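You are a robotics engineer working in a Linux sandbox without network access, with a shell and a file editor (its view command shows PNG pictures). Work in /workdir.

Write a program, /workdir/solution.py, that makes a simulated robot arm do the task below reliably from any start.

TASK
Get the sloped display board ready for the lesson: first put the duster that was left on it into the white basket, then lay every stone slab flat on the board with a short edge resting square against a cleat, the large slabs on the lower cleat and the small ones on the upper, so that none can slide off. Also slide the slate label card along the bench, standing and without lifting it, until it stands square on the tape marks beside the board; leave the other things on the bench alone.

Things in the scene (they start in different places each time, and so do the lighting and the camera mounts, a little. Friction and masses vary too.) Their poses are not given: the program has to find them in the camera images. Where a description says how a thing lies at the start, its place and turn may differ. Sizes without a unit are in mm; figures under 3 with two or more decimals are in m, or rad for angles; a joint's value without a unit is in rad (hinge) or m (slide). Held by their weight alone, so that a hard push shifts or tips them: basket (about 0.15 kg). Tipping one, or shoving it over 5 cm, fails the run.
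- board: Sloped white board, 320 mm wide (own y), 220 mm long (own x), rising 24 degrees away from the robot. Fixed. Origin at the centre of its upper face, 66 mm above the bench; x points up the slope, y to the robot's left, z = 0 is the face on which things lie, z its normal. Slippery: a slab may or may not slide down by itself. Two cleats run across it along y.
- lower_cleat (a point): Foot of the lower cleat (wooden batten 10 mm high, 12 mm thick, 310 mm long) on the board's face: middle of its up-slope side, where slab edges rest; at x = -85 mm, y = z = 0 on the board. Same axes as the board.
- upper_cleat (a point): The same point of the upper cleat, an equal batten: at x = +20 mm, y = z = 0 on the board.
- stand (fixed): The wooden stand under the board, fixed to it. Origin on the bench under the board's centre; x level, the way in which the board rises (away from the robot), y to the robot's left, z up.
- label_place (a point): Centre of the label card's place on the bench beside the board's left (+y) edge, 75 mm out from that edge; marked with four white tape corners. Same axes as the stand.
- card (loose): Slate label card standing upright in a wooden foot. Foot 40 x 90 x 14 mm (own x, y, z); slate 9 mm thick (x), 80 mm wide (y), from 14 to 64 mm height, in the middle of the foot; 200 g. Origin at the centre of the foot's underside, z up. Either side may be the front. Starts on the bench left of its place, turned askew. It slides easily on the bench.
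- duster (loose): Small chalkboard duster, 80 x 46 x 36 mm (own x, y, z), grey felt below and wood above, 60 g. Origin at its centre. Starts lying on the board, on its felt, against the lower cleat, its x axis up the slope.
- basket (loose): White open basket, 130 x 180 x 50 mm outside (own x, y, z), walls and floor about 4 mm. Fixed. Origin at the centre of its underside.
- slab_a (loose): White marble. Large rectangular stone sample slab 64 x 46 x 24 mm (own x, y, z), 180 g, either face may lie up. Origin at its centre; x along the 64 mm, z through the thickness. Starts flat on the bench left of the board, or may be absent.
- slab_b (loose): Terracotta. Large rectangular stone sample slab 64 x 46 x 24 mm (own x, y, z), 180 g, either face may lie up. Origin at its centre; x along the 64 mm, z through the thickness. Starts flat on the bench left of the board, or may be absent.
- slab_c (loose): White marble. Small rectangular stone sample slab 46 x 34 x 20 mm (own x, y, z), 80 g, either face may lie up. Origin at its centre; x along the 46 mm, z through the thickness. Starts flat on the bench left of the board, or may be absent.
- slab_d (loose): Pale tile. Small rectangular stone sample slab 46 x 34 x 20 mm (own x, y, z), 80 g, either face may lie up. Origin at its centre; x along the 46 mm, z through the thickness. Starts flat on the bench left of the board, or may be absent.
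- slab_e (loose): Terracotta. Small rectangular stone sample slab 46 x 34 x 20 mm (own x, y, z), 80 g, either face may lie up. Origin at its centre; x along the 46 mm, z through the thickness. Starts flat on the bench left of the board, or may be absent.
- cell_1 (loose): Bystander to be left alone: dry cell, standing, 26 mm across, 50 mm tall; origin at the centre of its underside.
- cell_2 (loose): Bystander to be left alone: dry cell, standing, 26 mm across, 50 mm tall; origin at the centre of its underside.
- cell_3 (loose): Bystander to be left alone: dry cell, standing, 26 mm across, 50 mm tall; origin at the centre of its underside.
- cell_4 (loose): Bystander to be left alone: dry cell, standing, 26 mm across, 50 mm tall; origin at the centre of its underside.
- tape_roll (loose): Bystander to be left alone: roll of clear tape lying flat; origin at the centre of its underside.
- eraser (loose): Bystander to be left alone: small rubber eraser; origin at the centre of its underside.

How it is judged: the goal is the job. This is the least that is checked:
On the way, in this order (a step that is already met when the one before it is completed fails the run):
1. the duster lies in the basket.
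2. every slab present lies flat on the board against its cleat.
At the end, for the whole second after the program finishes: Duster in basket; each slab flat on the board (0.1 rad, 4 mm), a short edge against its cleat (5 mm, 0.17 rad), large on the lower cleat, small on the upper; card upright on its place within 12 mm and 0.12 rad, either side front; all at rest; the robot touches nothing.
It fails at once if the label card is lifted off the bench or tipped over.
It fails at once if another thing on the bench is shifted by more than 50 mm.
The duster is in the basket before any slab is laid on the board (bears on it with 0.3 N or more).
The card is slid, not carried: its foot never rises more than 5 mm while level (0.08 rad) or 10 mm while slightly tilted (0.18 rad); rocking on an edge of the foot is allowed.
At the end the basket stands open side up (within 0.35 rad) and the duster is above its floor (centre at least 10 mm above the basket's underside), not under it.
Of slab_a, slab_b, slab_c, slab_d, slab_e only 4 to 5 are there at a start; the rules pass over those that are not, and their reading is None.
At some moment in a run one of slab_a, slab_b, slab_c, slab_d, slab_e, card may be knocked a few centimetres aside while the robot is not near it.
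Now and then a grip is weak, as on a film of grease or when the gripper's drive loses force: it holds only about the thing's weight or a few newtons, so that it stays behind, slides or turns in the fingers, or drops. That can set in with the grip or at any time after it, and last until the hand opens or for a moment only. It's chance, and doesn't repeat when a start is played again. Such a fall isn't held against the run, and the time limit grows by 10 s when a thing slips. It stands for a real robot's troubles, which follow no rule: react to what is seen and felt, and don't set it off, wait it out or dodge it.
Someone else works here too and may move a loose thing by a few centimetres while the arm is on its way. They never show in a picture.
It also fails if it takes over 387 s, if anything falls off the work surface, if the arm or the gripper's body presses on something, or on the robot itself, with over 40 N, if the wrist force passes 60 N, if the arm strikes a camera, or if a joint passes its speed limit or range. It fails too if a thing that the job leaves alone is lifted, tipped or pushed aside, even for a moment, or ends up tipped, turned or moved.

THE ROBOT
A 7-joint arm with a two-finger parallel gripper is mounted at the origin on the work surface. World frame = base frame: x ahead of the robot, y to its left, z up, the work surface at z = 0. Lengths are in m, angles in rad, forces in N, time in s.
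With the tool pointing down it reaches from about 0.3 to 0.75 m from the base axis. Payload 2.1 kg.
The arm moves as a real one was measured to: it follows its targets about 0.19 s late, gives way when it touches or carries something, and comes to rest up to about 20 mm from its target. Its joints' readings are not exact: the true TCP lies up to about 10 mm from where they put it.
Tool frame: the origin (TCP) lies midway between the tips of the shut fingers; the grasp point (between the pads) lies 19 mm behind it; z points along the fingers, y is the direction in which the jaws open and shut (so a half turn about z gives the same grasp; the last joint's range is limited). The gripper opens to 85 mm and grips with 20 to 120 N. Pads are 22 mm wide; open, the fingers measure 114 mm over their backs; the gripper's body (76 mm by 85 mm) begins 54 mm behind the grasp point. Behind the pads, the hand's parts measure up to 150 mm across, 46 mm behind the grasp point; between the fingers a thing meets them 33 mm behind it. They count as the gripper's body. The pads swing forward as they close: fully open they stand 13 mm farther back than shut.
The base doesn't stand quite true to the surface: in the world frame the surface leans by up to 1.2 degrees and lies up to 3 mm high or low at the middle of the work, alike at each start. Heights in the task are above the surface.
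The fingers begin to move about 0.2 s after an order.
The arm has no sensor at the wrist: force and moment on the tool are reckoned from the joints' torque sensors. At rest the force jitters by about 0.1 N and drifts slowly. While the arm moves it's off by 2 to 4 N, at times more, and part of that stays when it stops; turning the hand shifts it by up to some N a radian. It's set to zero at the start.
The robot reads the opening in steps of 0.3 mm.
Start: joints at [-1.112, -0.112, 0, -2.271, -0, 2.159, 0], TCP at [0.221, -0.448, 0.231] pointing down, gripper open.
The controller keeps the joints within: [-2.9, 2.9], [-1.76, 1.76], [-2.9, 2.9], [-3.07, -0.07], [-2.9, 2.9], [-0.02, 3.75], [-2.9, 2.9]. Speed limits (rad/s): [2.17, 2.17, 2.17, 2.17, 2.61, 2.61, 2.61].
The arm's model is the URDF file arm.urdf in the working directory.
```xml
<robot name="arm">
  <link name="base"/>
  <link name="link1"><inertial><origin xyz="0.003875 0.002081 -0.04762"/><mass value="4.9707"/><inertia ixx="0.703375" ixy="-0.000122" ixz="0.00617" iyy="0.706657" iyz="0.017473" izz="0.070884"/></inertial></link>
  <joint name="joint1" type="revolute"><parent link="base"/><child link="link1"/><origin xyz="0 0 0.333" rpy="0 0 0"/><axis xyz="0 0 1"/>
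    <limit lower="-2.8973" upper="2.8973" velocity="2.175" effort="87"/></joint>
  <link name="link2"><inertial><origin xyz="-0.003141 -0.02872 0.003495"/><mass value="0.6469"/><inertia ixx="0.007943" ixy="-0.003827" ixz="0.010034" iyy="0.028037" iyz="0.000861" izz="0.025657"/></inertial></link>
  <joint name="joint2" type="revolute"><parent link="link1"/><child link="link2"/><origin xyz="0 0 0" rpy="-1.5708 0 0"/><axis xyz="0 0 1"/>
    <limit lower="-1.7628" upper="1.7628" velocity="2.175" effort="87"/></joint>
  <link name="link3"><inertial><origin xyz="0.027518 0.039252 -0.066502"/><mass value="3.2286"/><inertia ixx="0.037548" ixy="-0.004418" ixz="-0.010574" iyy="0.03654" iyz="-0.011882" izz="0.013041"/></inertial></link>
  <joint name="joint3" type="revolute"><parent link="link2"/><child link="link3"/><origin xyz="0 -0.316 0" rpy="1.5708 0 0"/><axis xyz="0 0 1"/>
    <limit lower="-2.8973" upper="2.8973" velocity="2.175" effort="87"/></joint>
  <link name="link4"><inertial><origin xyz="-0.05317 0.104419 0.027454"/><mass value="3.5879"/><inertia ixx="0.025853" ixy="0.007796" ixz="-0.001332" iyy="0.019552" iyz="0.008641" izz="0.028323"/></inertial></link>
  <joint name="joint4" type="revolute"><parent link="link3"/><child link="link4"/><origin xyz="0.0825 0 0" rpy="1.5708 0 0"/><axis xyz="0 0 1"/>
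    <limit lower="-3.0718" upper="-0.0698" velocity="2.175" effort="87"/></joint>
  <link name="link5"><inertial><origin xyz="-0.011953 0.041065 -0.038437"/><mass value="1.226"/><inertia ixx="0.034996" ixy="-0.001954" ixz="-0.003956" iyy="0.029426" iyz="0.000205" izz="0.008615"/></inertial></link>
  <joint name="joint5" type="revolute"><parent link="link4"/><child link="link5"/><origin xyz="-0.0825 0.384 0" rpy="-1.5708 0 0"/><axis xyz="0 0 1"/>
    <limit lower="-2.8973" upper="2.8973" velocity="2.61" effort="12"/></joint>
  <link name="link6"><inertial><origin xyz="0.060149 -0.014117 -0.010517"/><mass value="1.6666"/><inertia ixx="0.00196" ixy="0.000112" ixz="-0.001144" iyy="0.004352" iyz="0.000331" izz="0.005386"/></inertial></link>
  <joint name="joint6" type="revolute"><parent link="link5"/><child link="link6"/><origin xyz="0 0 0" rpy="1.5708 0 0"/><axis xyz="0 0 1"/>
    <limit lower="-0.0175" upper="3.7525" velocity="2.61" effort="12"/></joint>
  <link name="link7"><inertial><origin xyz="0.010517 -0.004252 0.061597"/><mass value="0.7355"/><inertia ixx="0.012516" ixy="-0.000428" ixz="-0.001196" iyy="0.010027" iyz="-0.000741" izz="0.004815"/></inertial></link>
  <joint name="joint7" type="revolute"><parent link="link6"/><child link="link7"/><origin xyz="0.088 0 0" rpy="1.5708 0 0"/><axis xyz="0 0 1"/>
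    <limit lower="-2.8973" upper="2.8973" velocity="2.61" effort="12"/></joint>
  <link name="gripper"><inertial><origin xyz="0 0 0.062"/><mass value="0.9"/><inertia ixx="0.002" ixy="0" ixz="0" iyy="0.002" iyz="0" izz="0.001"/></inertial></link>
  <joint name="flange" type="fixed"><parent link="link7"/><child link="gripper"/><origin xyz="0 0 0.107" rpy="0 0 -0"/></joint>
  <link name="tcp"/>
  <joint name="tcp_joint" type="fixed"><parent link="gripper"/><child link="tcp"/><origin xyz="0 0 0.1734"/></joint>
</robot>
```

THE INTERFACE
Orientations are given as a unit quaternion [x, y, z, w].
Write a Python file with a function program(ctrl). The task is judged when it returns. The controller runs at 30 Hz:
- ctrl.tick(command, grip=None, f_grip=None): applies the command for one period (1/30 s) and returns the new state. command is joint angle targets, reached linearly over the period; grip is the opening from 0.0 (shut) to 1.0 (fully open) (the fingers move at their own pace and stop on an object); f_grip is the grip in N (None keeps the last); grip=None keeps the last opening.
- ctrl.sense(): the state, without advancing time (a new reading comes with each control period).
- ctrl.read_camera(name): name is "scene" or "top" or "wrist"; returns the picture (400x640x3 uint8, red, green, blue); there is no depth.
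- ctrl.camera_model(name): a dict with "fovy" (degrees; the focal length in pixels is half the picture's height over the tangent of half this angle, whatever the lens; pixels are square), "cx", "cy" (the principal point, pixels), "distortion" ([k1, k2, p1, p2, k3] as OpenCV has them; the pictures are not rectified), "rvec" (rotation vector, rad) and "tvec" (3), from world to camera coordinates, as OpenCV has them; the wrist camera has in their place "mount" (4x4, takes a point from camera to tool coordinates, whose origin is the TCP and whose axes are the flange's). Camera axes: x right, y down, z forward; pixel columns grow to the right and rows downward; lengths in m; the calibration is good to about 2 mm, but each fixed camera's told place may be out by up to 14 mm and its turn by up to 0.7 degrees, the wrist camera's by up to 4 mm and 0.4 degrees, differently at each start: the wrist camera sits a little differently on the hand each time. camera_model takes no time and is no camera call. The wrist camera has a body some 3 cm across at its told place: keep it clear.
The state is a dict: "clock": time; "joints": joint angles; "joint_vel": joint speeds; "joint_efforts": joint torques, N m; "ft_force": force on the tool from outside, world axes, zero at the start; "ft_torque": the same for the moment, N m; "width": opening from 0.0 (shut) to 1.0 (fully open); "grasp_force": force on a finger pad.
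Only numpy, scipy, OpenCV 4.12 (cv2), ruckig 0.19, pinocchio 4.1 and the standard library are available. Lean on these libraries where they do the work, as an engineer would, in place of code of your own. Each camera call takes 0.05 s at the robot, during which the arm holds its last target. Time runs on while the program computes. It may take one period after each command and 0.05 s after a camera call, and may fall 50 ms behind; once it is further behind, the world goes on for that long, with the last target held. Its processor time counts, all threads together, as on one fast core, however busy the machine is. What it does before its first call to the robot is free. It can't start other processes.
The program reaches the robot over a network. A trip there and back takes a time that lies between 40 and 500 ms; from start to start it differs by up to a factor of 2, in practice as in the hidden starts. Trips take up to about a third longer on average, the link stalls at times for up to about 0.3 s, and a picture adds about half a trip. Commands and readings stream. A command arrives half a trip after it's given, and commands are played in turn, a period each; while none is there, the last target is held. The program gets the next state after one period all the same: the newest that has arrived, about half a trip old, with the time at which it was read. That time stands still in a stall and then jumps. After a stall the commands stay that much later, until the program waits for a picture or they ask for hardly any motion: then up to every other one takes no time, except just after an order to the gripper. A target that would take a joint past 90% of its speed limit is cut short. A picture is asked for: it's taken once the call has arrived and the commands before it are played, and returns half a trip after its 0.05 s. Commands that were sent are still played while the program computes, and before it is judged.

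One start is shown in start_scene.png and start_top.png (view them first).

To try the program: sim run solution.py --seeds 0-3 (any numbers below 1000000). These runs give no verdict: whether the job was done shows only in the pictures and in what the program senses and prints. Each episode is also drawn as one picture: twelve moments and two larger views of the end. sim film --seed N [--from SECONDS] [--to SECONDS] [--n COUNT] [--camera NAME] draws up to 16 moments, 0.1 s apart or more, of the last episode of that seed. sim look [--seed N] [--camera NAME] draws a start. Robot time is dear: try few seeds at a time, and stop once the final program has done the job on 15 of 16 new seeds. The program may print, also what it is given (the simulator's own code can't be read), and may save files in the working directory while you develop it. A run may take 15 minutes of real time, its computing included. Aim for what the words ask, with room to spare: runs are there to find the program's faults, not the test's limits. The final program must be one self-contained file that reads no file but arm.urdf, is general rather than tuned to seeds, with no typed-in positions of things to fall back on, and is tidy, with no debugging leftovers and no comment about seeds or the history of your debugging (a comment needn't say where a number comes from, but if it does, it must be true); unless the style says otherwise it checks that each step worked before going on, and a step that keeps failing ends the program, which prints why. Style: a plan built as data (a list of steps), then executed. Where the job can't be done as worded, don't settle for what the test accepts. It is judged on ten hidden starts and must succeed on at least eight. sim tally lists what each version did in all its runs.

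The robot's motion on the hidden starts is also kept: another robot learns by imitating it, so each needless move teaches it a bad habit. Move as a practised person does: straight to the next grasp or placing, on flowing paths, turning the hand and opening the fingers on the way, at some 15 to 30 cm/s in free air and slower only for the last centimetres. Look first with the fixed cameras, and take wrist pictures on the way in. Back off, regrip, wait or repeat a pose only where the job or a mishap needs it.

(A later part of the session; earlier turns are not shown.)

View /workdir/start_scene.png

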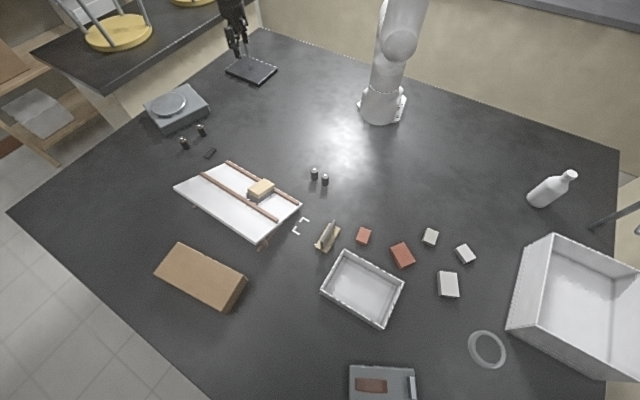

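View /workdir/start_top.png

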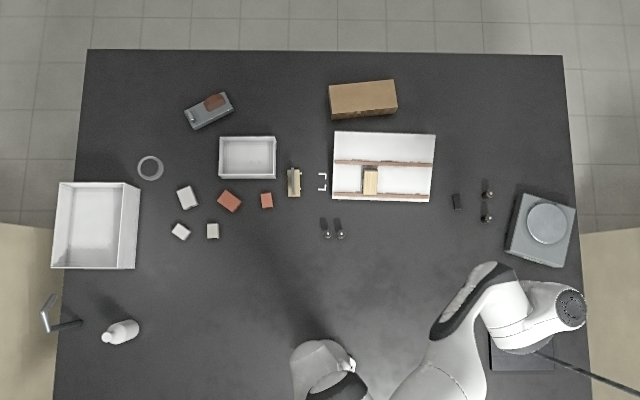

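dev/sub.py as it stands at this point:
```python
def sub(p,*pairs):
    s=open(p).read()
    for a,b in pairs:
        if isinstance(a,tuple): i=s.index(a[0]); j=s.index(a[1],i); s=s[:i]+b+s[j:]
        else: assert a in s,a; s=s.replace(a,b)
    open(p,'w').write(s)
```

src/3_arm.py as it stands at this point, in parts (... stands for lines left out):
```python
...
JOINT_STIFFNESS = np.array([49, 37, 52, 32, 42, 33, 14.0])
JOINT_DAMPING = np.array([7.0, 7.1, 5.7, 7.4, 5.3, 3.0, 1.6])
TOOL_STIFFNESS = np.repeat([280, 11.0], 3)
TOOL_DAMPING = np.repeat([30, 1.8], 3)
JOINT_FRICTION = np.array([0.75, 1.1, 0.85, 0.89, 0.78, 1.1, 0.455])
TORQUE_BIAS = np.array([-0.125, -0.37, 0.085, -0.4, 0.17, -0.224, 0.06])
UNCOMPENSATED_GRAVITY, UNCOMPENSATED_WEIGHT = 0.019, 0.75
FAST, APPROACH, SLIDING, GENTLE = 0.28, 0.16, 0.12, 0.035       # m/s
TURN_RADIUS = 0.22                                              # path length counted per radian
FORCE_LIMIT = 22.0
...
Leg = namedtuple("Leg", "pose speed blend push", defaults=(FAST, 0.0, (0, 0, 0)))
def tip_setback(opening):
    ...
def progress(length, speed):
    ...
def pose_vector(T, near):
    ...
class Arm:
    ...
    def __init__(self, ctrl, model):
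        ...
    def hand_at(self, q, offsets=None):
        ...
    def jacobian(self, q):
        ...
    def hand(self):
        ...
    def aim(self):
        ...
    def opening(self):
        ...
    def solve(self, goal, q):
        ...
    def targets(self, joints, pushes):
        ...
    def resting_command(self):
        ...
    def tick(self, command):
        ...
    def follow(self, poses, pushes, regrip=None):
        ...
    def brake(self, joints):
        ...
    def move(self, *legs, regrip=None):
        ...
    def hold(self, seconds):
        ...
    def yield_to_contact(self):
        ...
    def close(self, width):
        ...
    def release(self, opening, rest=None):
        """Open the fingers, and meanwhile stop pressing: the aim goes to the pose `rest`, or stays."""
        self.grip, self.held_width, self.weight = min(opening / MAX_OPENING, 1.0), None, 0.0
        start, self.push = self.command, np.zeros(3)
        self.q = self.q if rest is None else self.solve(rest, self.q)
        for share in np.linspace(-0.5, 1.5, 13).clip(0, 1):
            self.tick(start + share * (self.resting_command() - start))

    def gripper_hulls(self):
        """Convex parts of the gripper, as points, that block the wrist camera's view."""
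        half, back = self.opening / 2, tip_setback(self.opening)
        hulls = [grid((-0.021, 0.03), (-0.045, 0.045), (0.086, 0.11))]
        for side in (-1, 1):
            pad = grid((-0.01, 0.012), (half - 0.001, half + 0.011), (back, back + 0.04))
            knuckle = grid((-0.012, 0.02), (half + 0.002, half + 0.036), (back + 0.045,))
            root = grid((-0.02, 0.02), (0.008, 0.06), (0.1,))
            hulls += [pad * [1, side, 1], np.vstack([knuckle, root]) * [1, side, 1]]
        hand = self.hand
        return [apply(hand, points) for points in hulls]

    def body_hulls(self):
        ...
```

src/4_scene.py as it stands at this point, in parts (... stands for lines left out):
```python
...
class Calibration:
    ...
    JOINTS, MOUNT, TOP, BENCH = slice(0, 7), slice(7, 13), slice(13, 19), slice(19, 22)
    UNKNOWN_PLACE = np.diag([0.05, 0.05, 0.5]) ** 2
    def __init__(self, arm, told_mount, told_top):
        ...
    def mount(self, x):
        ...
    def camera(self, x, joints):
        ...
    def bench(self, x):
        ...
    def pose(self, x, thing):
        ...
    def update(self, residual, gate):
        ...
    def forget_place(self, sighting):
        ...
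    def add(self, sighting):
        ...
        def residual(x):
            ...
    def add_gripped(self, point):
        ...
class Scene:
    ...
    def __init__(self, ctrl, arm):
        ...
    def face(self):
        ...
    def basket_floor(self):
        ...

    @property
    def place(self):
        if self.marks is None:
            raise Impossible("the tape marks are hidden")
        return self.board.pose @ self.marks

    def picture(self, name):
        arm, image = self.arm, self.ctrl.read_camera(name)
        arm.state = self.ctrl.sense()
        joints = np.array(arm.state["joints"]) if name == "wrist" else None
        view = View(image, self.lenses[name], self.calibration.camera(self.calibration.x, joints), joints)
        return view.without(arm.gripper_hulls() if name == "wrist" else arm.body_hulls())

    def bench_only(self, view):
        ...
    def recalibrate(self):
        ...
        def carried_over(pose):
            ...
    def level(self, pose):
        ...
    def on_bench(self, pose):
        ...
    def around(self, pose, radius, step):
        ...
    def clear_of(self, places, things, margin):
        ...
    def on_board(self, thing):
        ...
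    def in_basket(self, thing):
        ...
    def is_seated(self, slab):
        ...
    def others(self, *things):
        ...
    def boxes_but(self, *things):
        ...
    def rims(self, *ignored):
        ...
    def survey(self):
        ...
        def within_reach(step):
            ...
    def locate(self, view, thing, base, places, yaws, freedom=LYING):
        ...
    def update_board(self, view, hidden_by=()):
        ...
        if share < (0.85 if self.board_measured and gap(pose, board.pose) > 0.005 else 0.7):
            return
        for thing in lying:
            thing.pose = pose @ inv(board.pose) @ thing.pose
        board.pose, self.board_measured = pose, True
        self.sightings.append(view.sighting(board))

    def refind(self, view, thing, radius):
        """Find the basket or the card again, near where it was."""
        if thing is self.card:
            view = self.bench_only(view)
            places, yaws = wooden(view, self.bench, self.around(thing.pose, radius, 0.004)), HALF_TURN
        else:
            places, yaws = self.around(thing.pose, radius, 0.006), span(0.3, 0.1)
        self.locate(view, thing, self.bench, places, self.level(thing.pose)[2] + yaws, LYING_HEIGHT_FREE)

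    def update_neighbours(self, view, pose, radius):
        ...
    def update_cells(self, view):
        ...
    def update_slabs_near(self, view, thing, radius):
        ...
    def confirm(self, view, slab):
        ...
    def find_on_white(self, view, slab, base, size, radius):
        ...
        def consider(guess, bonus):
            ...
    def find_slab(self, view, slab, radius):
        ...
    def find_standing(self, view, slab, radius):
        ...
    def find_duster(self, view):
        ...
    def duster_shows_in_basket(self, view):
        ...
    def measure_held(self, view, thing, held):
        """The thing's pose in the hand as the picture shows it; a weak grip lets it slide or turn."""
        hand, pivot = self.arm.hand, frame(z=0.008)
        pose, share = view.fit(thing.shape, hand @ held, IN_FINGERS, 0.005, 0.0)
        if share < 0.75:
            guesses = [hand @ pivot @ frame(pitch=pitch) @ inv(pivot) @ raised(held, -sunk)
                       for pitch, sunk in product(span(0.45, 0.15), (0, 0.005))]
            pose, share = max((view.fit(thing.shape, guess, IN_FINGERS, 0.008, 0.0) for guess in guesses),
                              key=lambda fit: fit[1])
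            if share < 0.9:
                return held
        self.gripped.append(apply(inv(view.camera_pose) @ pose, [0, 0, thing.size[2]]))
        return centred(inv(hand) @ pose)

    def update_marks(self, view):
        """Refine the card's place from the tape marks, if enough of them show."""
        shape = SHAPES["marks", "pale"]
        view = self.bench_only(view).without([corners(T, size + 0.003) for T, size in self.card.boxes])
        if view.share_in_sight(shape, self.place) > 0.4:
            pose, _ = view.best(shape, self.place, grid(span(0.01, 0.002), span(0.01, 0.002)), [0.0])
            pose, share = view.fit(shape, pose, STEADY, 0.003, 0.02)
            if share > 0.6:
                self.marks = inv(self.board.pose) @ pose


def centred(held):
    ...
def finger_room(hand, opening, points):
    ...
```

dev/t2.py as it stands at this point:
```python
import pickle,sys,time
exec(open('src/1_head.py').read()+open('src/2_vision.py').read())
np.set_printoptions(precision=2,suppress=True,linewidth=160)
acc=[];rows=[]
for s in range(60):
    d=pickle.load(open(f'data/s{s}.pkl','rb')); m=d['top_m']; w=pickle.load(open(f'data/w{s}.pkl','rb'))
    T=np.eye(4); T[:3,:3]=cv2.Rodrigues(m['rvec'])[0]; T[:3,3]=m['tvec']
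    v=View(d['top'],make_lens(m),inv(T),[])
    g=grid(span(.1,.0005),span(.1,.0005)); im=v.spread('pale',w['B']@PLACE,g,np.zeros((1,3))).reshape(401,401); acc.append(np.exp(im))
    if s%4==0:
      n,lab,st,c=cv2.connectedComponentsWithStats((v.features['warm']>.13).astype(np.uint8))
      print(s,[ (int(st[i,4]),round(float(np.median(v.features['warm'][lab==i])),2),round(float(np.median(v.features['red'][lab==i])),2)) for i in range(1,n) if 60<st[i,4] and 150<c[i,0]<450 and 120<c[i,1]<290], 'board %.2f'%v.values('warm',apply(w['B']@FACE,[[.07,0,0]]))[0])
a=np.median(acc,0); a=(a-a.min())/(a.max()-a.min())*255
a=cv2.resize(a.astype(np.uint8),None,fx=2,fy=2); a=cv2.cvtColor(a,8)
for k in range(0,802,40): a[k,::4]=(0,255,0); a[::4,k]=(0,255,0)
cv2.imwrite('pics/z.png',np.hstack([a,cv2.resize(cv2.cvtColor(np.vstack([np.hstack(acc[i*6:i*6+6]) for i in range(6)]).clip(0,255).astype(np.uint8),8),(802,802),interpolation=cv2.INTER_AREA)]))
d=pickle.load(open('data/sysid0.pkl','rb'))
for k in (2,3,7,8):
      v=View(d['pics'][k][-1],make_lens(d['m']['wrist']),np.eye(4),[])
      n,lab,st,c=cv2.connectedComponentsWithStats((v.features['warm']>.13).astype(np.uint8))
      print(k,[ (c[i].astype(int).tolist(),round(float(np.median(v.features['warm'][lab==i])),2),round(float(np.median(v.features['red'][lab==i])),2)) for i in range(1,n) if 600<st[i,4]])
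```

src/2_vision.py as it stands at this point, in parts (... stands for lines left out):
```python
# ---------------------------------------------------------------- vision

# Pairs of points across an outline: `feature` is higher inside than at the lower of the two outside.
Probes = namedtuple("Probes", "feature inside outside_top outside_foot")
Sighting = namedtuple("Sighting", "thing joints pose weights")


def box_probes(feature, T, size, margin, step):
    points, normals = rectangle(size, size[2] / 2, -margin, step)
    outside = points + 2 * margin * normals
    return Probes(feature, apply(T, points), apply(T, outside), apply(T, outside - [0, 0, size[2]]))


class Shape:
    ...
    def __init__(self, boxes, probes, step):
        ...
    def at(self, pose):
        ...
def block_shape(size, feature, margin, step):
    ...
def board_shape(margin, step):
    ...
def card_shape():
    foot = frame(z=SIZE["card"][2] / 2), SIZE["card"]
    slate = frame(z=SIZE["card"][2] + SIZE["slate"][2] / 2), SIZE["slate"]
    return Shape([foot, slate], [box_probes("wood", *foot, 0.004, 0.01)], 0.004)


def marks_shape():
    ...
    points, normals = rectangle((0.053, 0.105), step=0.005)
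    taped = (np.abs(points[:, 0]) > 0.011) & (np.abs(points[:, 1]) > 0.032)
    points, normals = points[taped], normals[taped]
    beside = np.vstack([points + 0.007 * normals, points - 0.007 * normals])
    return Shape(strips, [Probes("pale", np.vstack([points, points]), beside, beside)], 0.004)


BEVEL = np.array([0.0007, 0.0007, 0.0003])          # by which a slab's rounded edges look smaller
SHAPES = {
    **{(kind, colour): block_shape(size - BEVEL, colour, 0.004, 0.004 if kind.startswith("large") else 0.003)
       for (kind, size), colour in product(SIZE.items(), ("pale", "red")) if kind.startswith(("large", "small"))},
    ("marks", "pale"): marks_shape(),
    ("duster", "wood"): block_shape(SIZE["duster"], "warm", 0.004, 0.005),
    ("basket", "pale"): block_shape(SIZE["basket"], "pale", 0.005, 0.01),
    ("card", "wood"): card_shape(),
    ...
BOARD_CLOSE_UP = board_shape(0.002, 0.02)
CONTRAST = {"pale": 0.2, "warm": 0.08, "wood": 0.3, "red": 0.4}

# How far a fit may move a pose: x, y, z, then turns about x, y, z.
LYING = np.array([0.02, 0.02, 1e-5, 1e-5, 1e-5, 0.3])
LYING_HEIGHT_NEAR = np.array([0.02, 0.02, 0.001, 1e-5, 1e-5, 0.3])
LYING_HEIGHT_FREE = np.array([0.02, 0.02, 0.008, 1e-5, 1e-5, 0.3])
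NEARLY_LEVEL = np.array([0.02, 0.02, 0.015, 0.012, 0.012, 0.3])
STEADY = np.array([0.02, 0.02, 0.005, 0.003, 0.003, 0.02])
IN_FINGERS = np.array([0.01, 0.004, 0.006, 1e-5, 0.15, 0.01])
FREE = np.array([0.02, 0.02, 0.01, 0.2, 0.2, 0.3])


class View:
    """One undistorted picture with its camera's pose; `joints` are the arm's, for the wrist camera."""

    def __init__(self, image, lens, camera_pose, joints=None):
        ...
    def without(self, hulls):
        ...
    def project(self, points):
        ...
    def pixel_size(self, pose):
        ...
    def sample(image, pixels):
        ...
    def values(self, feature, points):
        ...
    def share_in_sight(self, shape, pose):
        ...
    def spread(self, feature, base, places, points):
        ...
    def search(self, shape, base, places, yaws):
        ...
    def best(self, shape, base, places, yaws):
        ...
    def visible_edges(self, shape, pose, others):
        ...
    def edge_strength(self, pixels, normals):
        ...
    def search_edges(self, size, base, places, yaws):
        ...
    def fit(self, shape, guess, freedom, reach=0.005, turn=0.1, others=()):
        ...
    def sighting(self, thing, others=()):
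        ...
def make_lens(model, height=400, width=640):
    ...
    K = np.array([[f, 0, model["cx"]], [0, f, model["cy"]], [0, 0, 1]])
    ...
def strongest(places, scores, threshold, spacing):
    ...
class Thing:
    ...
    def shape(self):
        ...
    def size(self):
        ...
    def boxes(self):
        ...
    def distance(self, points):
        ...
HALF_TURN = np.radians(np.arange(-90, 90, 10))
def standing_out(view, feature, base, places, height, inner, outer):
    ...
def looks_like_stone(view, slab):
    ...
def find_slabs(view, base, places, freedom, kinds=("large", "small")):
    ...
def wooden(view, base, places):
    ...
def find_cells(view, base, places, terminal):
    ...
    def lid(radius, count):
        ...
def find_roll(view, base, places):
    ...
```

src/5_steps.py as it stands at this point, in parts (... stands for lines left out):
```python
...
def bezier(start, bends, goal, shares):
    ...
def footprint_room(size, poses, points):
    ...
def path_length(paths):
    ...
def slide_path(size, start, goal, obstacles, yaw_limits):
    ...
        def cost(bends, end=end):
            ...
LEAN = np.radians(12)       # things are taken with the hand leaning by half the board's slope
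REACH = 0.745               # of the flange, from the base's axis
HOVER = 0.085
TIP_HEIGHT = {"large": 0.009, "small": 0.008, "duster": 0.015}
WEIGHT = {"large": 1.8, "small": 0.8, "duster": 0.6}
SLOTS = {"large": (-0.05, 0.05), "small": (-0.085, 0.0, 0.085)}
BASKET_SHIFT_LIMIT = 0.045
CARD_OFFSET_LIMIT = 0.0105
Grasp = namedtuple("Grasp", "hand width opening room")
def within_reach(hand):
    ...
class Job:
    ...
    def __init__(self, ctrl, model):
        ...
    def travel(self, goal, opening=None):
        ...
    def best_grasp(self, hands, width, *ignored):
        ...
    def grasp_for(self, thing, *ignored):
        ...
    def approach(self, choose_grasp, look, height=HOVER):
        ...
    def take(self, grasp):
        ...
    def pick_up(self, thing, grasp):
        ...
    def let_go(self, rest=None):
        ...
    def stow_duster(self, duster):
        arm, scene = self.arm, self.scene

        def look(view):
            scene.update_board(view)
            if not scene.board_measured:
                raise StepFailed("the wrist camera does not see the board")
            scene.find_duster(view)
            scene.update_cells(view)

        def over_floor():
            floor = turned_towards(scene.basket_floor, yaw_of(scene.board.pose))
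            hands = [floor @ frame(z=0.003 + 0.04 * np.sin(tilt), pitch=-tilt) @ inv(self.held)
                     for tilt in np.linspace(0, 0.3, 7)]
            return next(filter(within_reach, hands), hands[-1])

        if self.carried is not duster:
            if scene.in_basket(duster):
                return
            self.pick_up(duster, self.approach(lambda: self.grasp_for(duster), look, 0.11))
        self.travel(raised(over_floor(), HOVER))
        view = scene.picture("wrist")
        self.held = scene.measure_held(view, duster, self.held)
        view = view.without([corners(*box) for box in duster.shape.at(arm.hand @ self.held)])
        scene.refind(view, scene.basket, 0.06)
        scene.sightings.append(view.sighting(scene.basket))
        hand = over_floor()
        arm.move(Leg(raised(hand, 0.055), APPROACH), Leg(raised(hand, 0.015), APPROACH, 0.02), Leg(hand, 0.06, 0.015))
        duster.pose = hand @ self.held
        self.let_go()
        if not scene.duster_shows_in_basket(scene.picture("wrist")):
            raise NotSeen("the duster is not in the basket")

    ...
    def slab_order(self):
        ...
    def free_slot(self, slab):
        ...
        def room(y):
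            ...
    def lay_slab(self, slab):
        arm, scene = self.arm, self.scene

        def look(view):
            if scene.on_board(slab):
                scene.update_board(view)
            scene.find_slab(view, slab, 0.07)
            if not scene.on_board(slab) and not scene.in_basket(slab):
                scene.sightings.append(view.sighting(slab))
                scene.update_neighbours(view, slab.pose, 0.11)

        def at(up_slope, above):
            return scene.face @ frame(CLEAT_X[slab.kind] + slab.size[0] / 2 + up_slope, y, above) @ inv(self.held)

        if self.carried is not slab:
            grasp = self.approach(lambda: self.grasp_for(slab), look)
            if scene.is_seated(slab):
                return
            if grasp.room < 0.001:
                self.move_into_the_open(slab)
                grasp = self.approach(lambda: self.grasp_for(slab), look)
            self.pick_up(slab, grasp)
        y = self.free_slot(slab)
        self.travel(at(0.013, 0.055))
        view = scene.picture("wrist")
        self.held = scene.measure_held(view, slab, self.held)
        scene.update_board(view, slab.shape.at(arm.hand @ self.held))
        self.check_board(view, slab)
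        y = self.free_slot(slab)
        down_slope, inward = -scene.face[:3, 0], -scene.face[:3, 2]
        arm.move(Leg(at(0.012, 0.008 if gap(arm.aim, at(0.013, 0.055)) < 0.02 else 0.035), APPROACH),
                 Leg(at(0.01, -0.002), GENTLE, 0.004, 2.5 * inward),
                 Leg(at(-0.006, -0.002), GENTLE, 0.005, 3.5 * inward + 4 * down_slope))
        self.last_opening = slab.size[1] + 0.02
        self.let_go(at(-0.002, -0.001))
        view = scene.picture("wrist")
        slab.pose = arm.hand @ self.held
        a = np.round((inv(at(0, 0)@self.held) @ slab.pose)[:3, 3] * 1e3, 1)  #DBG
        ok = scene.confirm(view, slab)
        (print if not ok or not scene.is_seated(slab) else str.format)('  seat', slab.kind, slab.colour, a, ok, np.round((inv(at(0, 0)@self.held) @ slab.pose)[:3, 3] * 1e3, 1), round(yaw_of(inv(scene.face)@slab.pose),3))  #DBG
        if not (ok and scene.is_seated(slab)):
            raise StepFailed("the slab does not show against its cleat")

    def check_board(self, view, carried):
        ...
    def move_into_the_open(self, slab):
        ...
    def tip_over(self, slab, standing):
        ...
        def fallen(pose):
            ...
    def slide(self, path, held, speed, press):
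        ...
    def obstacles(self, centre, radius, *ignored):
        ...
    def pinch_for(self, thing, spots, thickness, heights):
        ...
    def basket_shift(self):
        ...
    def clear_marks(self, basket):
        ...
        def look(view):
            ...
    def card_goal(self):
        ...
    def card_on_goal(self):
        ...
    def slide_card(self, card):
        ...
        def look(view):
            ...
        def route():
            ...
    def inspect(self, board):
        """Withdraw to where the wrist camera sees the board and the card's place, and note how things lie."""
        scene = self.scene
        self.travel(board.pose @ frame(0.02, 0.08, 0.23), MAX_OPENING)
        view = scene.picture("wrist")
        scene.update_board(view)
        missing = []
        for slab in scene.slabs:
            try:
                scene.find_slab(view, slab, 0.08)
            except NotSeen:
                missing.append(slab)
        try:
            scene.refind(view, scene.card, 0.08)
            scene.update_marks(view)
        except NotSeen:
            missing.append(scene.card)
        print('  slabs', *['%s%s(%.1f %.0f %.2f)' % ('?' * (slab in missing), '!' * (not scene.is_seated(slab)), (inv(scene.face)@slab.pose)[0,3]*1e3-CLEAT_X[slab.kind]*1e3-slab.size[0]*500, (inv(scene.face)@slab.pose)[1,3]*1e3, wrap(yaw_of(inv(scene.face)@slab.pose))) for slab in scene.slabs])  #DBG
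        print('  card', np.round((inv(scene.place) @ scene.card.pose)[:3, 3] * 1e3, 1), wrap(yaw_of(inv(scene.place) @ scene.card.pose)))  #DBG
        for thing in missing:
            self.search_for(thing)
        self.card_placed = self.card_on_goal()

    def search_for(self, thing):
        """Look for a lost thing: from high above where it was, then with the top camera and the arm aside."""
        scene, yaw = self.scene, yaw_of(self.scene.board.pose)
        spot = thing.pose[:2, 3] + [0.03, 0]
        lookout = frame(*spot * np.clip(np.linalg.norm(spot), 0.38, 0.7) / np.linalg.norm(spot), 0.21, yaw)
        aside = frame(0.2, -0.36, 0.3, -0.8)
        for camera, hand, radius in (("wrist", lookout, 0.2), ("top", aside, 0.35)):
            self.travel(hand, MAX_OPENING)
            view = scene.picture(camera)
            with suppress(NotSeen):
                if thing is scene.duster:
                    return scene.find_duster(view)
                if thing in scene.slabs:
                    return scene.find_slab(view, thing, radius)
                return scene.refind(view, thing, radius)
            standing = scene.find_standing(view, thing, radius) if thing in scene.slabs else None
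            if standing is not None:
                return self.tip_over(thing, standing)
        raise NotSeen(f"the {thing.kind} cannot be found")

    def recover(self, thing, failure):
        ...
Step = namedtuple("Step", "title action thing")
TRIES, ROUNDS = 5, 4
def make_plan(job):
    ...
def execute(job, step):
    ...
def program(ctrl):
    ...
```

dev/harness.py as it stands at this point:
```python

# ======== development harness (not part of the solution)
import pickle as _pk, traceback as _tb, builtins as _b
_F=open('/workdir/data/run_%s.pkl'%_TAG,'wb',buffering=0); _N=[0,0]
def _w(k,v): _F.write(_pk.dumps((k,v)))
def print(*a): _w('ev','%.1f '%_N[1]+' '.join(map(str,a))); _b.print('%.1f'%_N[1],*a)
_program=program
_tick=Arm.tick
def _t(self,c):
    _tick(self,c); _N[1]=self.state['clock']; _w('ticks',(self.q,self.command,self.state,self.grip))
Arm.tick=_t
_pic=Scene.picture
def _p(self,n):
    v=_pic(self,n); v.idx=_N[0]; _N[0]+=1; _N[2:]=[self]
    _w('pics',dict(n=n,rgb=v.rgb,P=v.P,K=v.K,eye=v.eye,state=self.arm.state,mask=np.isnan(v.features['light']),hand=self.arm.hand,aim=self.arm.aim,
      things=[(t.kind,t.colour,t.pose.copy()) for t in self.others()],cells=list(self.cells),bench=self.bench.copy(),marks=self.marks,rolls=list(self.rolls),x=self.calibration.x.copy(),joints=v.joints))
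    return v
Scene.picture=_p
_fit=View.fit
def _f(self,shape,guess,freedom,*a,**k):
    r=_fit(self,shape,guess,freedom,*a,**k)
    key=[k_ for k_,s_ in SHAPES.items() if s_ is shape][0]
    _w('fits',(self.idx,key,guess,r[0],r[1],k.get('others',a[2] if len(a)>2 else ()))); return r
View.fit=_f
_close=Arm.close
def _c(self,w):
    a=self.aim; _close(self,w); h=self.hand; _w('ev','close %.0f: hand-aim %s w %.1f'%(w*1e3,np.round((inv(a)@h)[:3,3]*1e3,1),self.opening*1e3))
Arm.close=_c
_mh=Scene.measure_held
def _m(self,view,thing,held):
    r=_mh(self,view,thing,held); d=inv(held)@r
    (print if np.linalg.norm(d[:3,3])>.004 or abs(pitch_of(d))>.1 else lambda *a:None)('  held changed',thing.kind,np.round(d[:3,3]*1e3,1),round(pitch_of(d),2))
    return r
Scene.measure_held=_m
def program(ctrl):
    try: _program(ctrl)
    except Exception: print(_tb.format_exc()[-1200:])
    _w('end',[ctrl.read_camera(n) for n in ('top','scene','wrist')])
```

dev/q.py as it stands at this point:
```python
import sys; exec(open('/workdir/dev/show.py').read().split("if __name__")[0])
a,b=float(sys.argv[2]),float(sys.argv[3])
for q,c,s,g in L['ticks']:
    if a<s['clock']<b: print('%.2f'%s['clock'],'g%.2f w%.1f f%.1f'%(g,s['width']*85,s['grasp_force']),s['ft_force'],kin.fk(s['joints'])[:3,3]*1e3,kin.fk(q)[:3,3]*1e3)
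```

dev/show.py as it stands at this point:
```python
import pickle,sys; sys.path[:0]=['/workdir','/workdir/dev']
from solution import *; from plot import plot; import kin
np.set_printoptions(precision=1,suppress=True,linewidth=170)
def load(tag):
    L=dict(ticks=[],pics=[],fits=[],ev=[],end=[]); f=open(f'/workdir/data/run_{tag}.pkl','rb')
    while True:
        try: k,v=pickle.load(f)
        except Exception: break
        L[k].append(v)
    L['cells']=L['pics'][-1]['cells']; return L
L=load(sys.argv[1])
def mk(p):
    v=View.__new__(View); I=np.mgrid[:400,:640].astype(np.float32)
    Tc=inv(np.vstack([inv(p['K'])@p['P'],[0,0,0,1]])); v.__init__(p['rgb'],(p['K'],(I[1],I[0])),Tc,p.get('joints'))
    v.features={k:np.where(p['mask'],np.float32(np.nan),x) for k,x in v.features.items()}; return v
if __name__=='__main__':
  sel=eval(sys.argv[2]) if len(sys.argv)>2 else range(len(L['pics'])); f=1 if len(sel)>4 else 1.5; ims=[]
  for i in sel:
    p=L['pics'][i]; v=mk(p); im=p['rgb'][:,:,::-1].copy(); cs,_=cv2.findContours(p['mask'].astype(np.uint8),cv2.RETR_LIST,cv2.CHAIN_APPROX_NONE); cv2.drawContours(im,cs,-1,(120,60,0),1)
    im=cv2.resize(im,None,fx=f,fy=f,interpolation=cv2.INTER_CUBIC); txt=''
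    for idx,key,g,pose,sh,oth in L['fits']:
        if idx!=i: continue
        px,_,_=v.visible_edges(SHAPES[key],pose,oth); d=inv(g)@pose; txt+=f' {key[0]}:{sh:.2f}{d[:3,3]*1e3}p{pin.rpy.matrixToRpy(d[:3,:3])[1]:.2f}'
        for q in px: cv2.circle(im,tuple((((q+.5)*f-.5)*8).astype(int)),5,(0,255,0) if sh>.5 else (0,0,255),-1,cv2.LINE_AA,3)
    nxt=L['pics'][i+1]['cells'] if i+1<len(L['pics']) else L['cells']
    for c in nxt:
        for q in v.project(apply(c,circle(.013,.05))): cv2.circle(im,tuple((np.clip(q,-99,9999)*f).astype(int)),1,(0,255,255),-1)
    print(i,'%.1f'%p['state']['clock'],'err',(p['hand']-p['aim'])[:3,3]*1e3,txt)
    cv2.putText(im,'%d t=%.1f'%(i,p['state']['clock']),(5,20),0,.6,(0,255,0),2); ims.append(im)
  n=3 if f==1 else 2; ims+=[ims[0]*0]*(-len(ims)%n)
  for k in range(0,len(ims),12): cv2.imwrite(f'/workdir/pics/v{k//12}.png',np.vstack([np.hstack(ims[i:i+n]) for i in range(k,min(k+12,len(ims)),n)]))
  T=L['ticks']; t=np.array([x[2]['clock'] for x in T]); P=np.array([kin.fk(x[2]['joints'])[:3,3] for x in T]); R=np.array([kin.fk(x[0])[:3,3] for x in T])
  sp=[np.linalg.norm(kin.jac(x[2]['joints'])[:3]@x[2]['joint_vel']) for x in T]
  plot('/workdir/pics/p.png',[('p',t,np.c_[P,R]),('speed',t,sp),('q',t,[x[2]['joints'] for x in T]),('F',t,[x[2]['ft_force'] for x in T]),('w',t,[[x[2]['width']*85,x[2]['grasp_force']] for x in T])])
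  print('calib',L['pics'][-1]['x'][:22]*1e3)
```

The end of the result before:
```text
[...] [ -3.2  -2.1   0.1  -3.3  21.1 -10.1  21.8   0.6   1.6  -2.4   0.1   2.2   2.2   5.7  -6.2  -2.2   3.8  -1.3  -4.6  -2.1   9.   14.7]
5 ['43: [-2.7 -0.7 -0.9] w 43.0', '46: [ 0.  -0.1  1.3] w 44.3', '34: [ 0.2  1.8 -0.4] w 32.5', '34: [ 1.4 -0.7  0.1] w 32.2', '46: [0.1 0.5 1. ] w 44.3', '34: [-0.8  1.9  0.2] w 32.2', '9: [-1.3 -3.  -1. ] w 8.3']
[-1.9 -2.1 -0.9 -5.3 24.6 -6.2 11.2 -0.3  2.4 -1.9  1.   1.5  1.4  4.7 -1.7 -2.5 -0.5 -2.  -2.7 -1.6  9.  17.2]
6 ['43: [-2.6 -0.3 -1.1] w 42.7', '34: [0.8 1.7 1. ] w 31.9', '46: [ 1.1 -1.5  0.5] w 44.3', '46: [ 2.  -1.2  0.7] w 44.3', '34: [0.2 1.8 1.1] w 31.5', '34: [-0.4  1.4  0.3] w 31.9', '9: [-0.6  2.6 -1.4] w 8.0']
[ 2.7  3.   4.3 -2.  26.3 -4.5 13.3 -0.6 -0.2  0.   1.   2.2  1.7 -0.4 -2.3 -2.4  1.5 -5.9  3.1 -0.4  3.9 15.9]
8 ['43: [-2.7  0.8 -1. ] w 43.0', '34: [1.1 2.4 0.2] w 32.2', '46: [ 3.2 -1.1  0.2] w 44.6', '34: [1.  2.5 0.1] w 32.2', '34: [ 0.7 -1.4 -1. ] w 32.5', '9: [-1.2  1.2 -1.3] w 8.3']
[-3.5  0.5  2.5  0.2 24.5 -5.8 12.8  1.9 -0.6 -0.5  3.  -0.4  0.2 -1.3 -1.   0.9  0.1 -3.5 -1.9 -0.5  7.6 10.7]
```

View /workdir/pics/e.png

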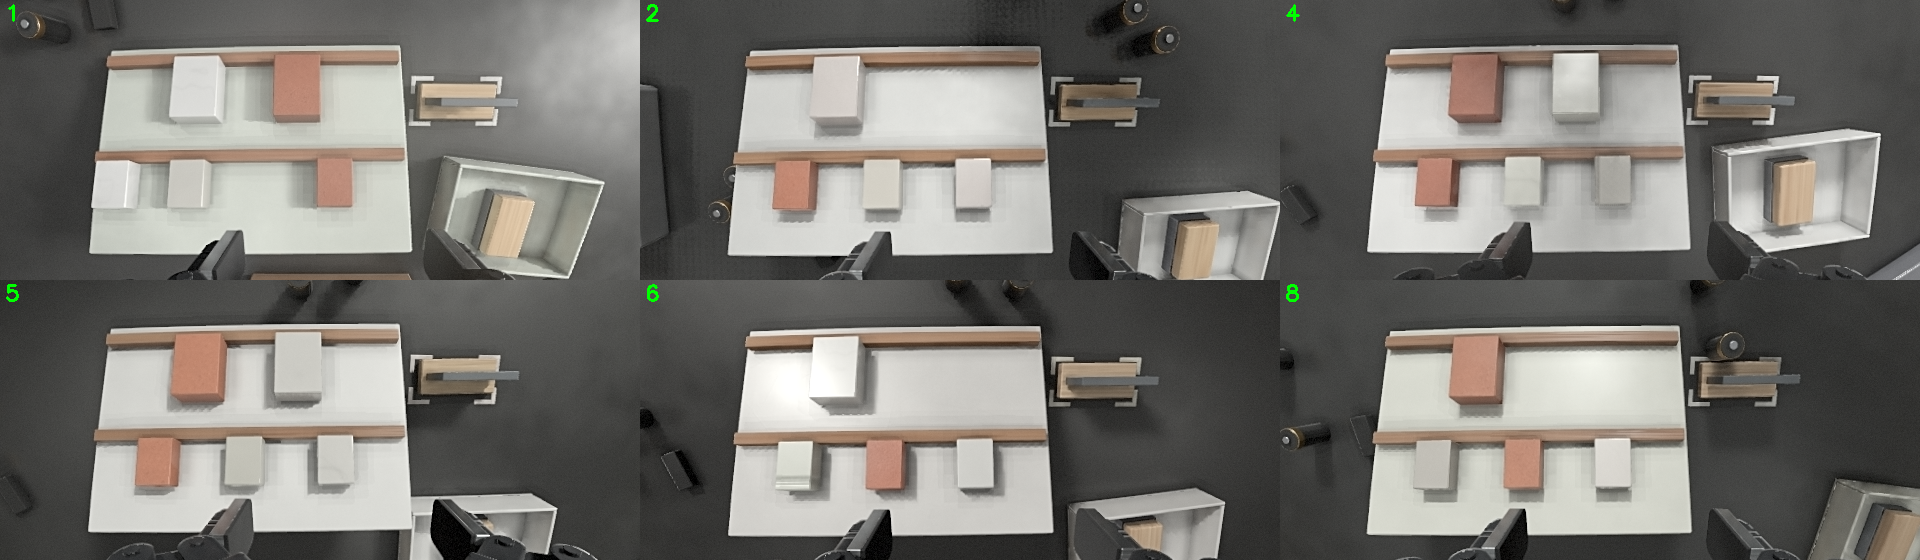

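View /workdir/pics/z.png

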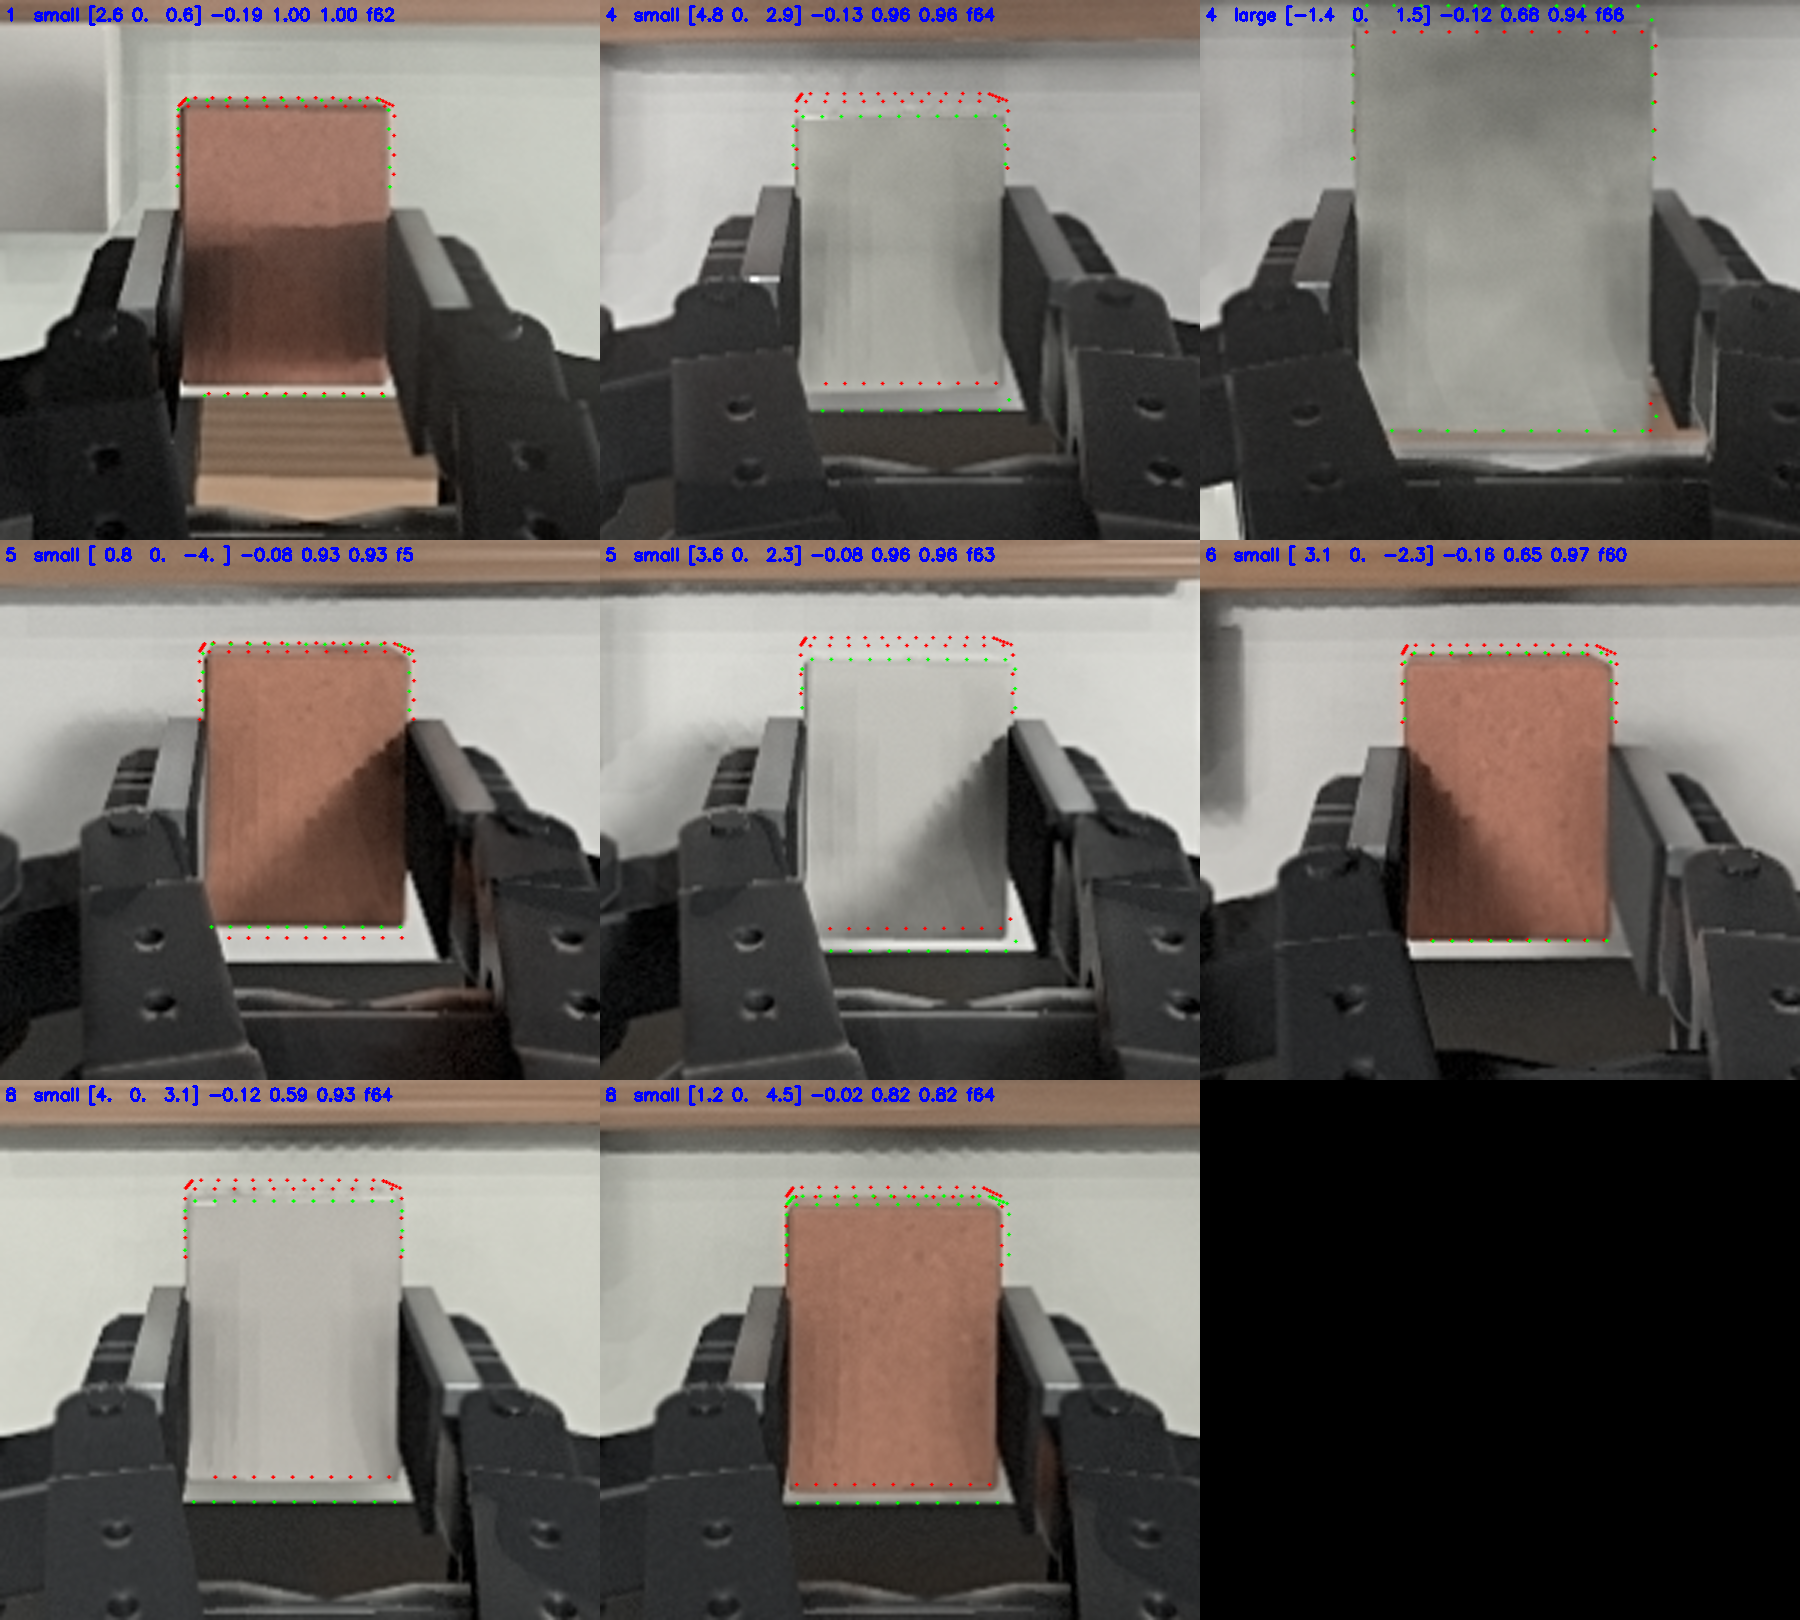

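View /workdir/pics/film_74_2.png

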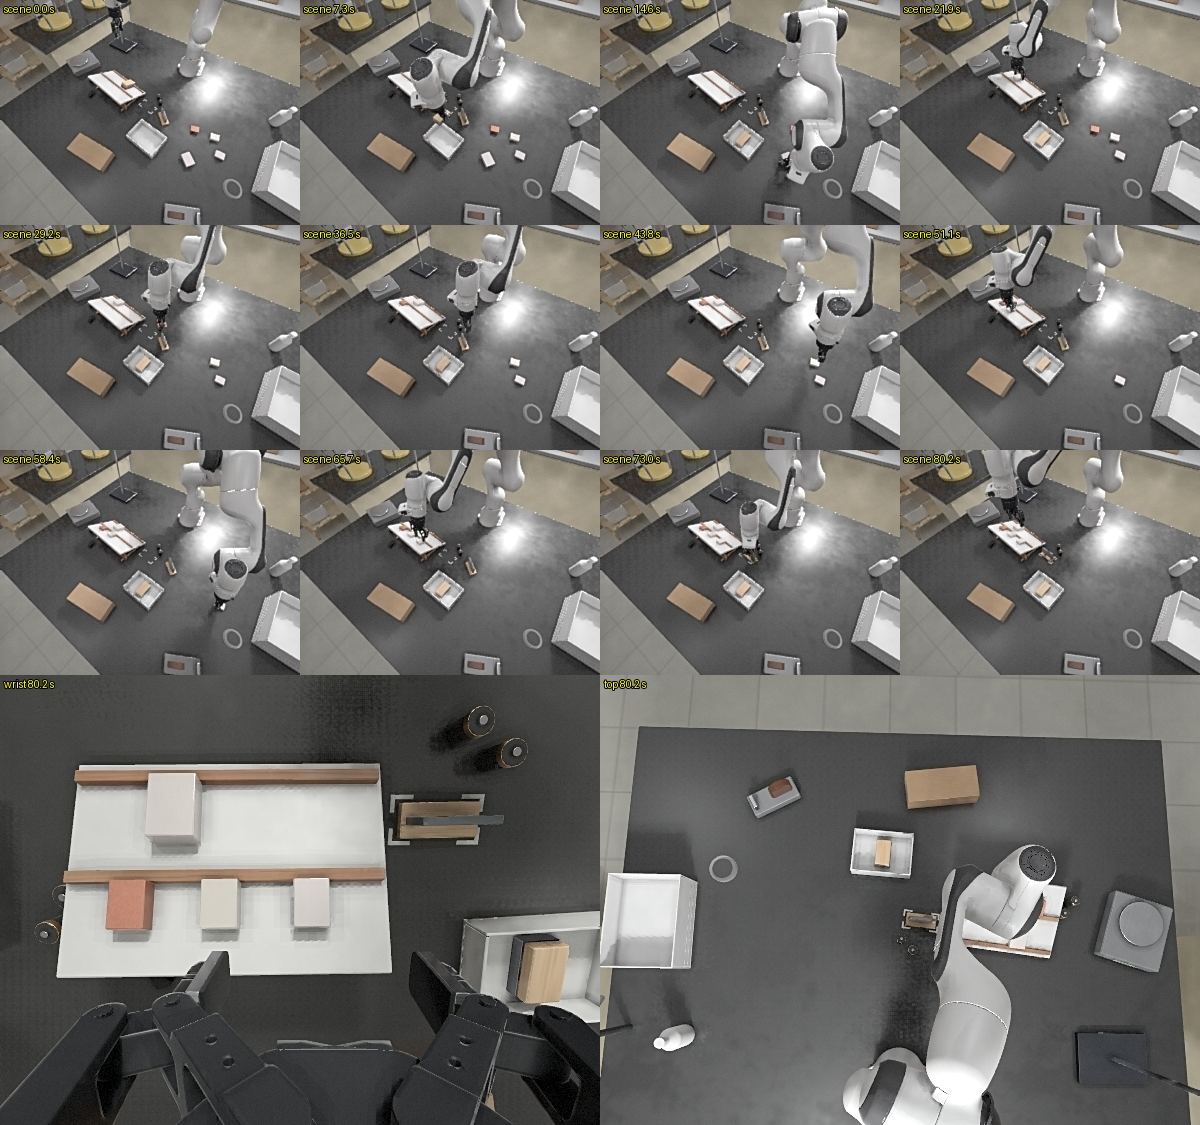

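```bash
cd /workdir; python3 - <<'E'
import sys; sys.path.insert(0,'dev'); from sub import sub
sub('src/3_arm.py',('def gripper_hulls(self):','def gripper_hulls(self, with_pads):'),
("hulls += [pad * [1, side, 1], np.vstack([knuckle, root]) * [1, side, 1]]","hulls += [part * [1, side, 1] for part in [np.vstack([knuckle, root])] + [pad] * with_pads]"))
sub('src/4_scene.py',('def picture(self, name):\n','def picture(self, name, hide_pads=True):\n'),('arm.gripper_hulls()','arm.gripper_hulls(hide_pads)'),
(('        pose, share = view.fit(thing.shape, hand @ held, IN_FINGERS, 0.005','    def update_marks'),'''        pose, share = view.fit(thing.shape, hand @ held, FIRMLY_HELD, 0.003, 0.0)
        if share > 0.8:
            self.gripped.append(apply(inv(view.camera_pose) @ pose, [0, 0, thing.size[2]]))
        if share > 0.6:
            return centred(inv(hand) @ pose)
        guesses = [hand @ pivot @ frame(pitch=pitch) @ inv(pivot) @ raised(held, -sunk)
                   for pitch, sunk in product(span(0.45, 0.15), (0, 0.005))]
        pose, better = max((view.fit(thing.shape, guess, LOOSELY_HELD, 0.008, 0.0) for guess in guesses),
                           key=lambda fit: fit[1])
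        return centred(inv(hand) @ pose) if better > 0.88 else held

'''),
('def refind(self, view, thing, radius):','def refind(self, view, thing, radius, freedom=LYING_HEIGHT_FREE):'),
('[2] + yaws, LYING_HEIGHT_FREE)','[2] + yaws, freedom)'))
sub('src/2_vision.py',('IN_FINGERS = np.array([0.01, 0.004, 0.006, 1e-5, 0.15, 0.01])','FIRMLY_HELD = np.array([0.003, 0.004, 0.0004, 1e-5, 0.005, 0.01])\nLOOSELY_HELD = np.array([0.01, 0.004, 0.003, 1e-5, 0.05, 0.01])'),
('BEVEL = np.array([0.0007, 0.0007, 0.0003])          # by which a slab\'s rounded edges look smaller\n',''),
('def box_probes','BEVEL = np.array([0.0007, 0.0007, 0.0003])          # by which rounded edges make a block look smaller\n\n\ndef box_probes'),
('weights")\n\n\nBEVEL','weights")\nBEVEL'),
('foot = frame(z=SIZE["card"][2] / 2), SIZE["card"]','foot = frame(z=SIZE["card"][2] / 2), SIZE["card"] - BEVEL'))
sub('src/5_steps.py',('''        view = scene.picture("wrist")
        self.held =''','''        view = scene.picture("wrist", hide_pads=False)
        self.held ='''),('frame(0.2, -0.36, 0.3, -0.8)','frame(0.33, -0.4, 0.3, -0.6)'),('scene.refind(view, scene.card, 0.08)','scene.refind(view, scene.card, 0.08, LYING_HEIGHT_NEAR)'))
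sub('dev/harness.py',('def _p(self,n):\n    v=_pic(self,n)','def _p(self,n,**k):\n    v=_pic(self,n,**k)'))
E
cat > dev/card.py <<'E'
import sys; tags=sys.argv[1:]; exec(open('/workdir/dev/show.py').read().split("if __name__")[0])
for t in tags:
    L=load(t); i=[f[0] for f in L['fits'] if f[1][0]=='marks'][0]; p=L['pics'][i]; t0=p['state']['clock']; x=p['x'][:7]
    T=[k for k in L['ticks'] if k[2]['clock']>=t0-.01]; n=[j for j,k in enumerate(T) if k[3]>0][0]; aim=kin.fk(T[n-1][0]+x)[:3,3]
    m=[j for j,k in enumerate(T) if k[2]['width']*85>10][0]
    print(t,'err at pic',(p['hand']-p['aim'])[:3,3]*1e3,'move',(aim-p['aim'][:3,3])*1e3,'err before open',(kin.fk(T[m-1][2]['joints']+x)[:3,3]-aim)*1e3,[e for e in L['ev'] if ' card [' in e][0][:32], 'Fz',T[m-8][2]['ft_force']-T[m+6][2]['ft_force'])
E
python3 dev/card.py 1 2 4 5 6 8
```

```text
1 err at pic [ 0.9 -0.1  0.2] move [  5.7 -23.9  -0.2] err before open [ 0.6 -0.4  0.1] 81.6   card [ 0.1 -0.4 -4.5] -0. Fz [1.1 1.1 5.5]
2 err at pic [-2.9 -1.5 -0.1] move [  0.3 -23.2  -0.4] err before open [0.2 0.1 0.2] 76.5   card [-0.1  0.5 -2.6] 0.0 Fz [-0.   2.1  7.1]
4 err at pic [ 0.9 -1.3  1.6] move [ 20.6 -14.2   1.2] err before open [-0.3 -1.1  0.5] 74.4   card [-0.5 -0.1 -5.1] -0. Fz [-4.3 -1.5  6.8]
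5 err at pic [-3.3  4.6 -0.6] move [-13.5  -2.7  -0.6] err before open [-3.7  2.   0. ] 77.8   card [-4.2  1.2 -3.5] 0.0 Fz [-3.   2.3  7.1]
6 err at pic [-2.6  0.2 -0.5] move [-13.8 -18.1  -0.8] err before open [-1.7 -1.2  0. ] 71.2   card [-1.7  0.1 -5. ] 0.0 Fz [1.4 1.2 5.2]
8 err at pic [-3.8  1.1 -0.9] move [-12.6 -10.7  -1. ] err before open [-3.7  0.6 -0.1] 67.9   card [-2.7  1.1 -2.7] 0.0 Fz [-0.7  2.4  5. ]
```

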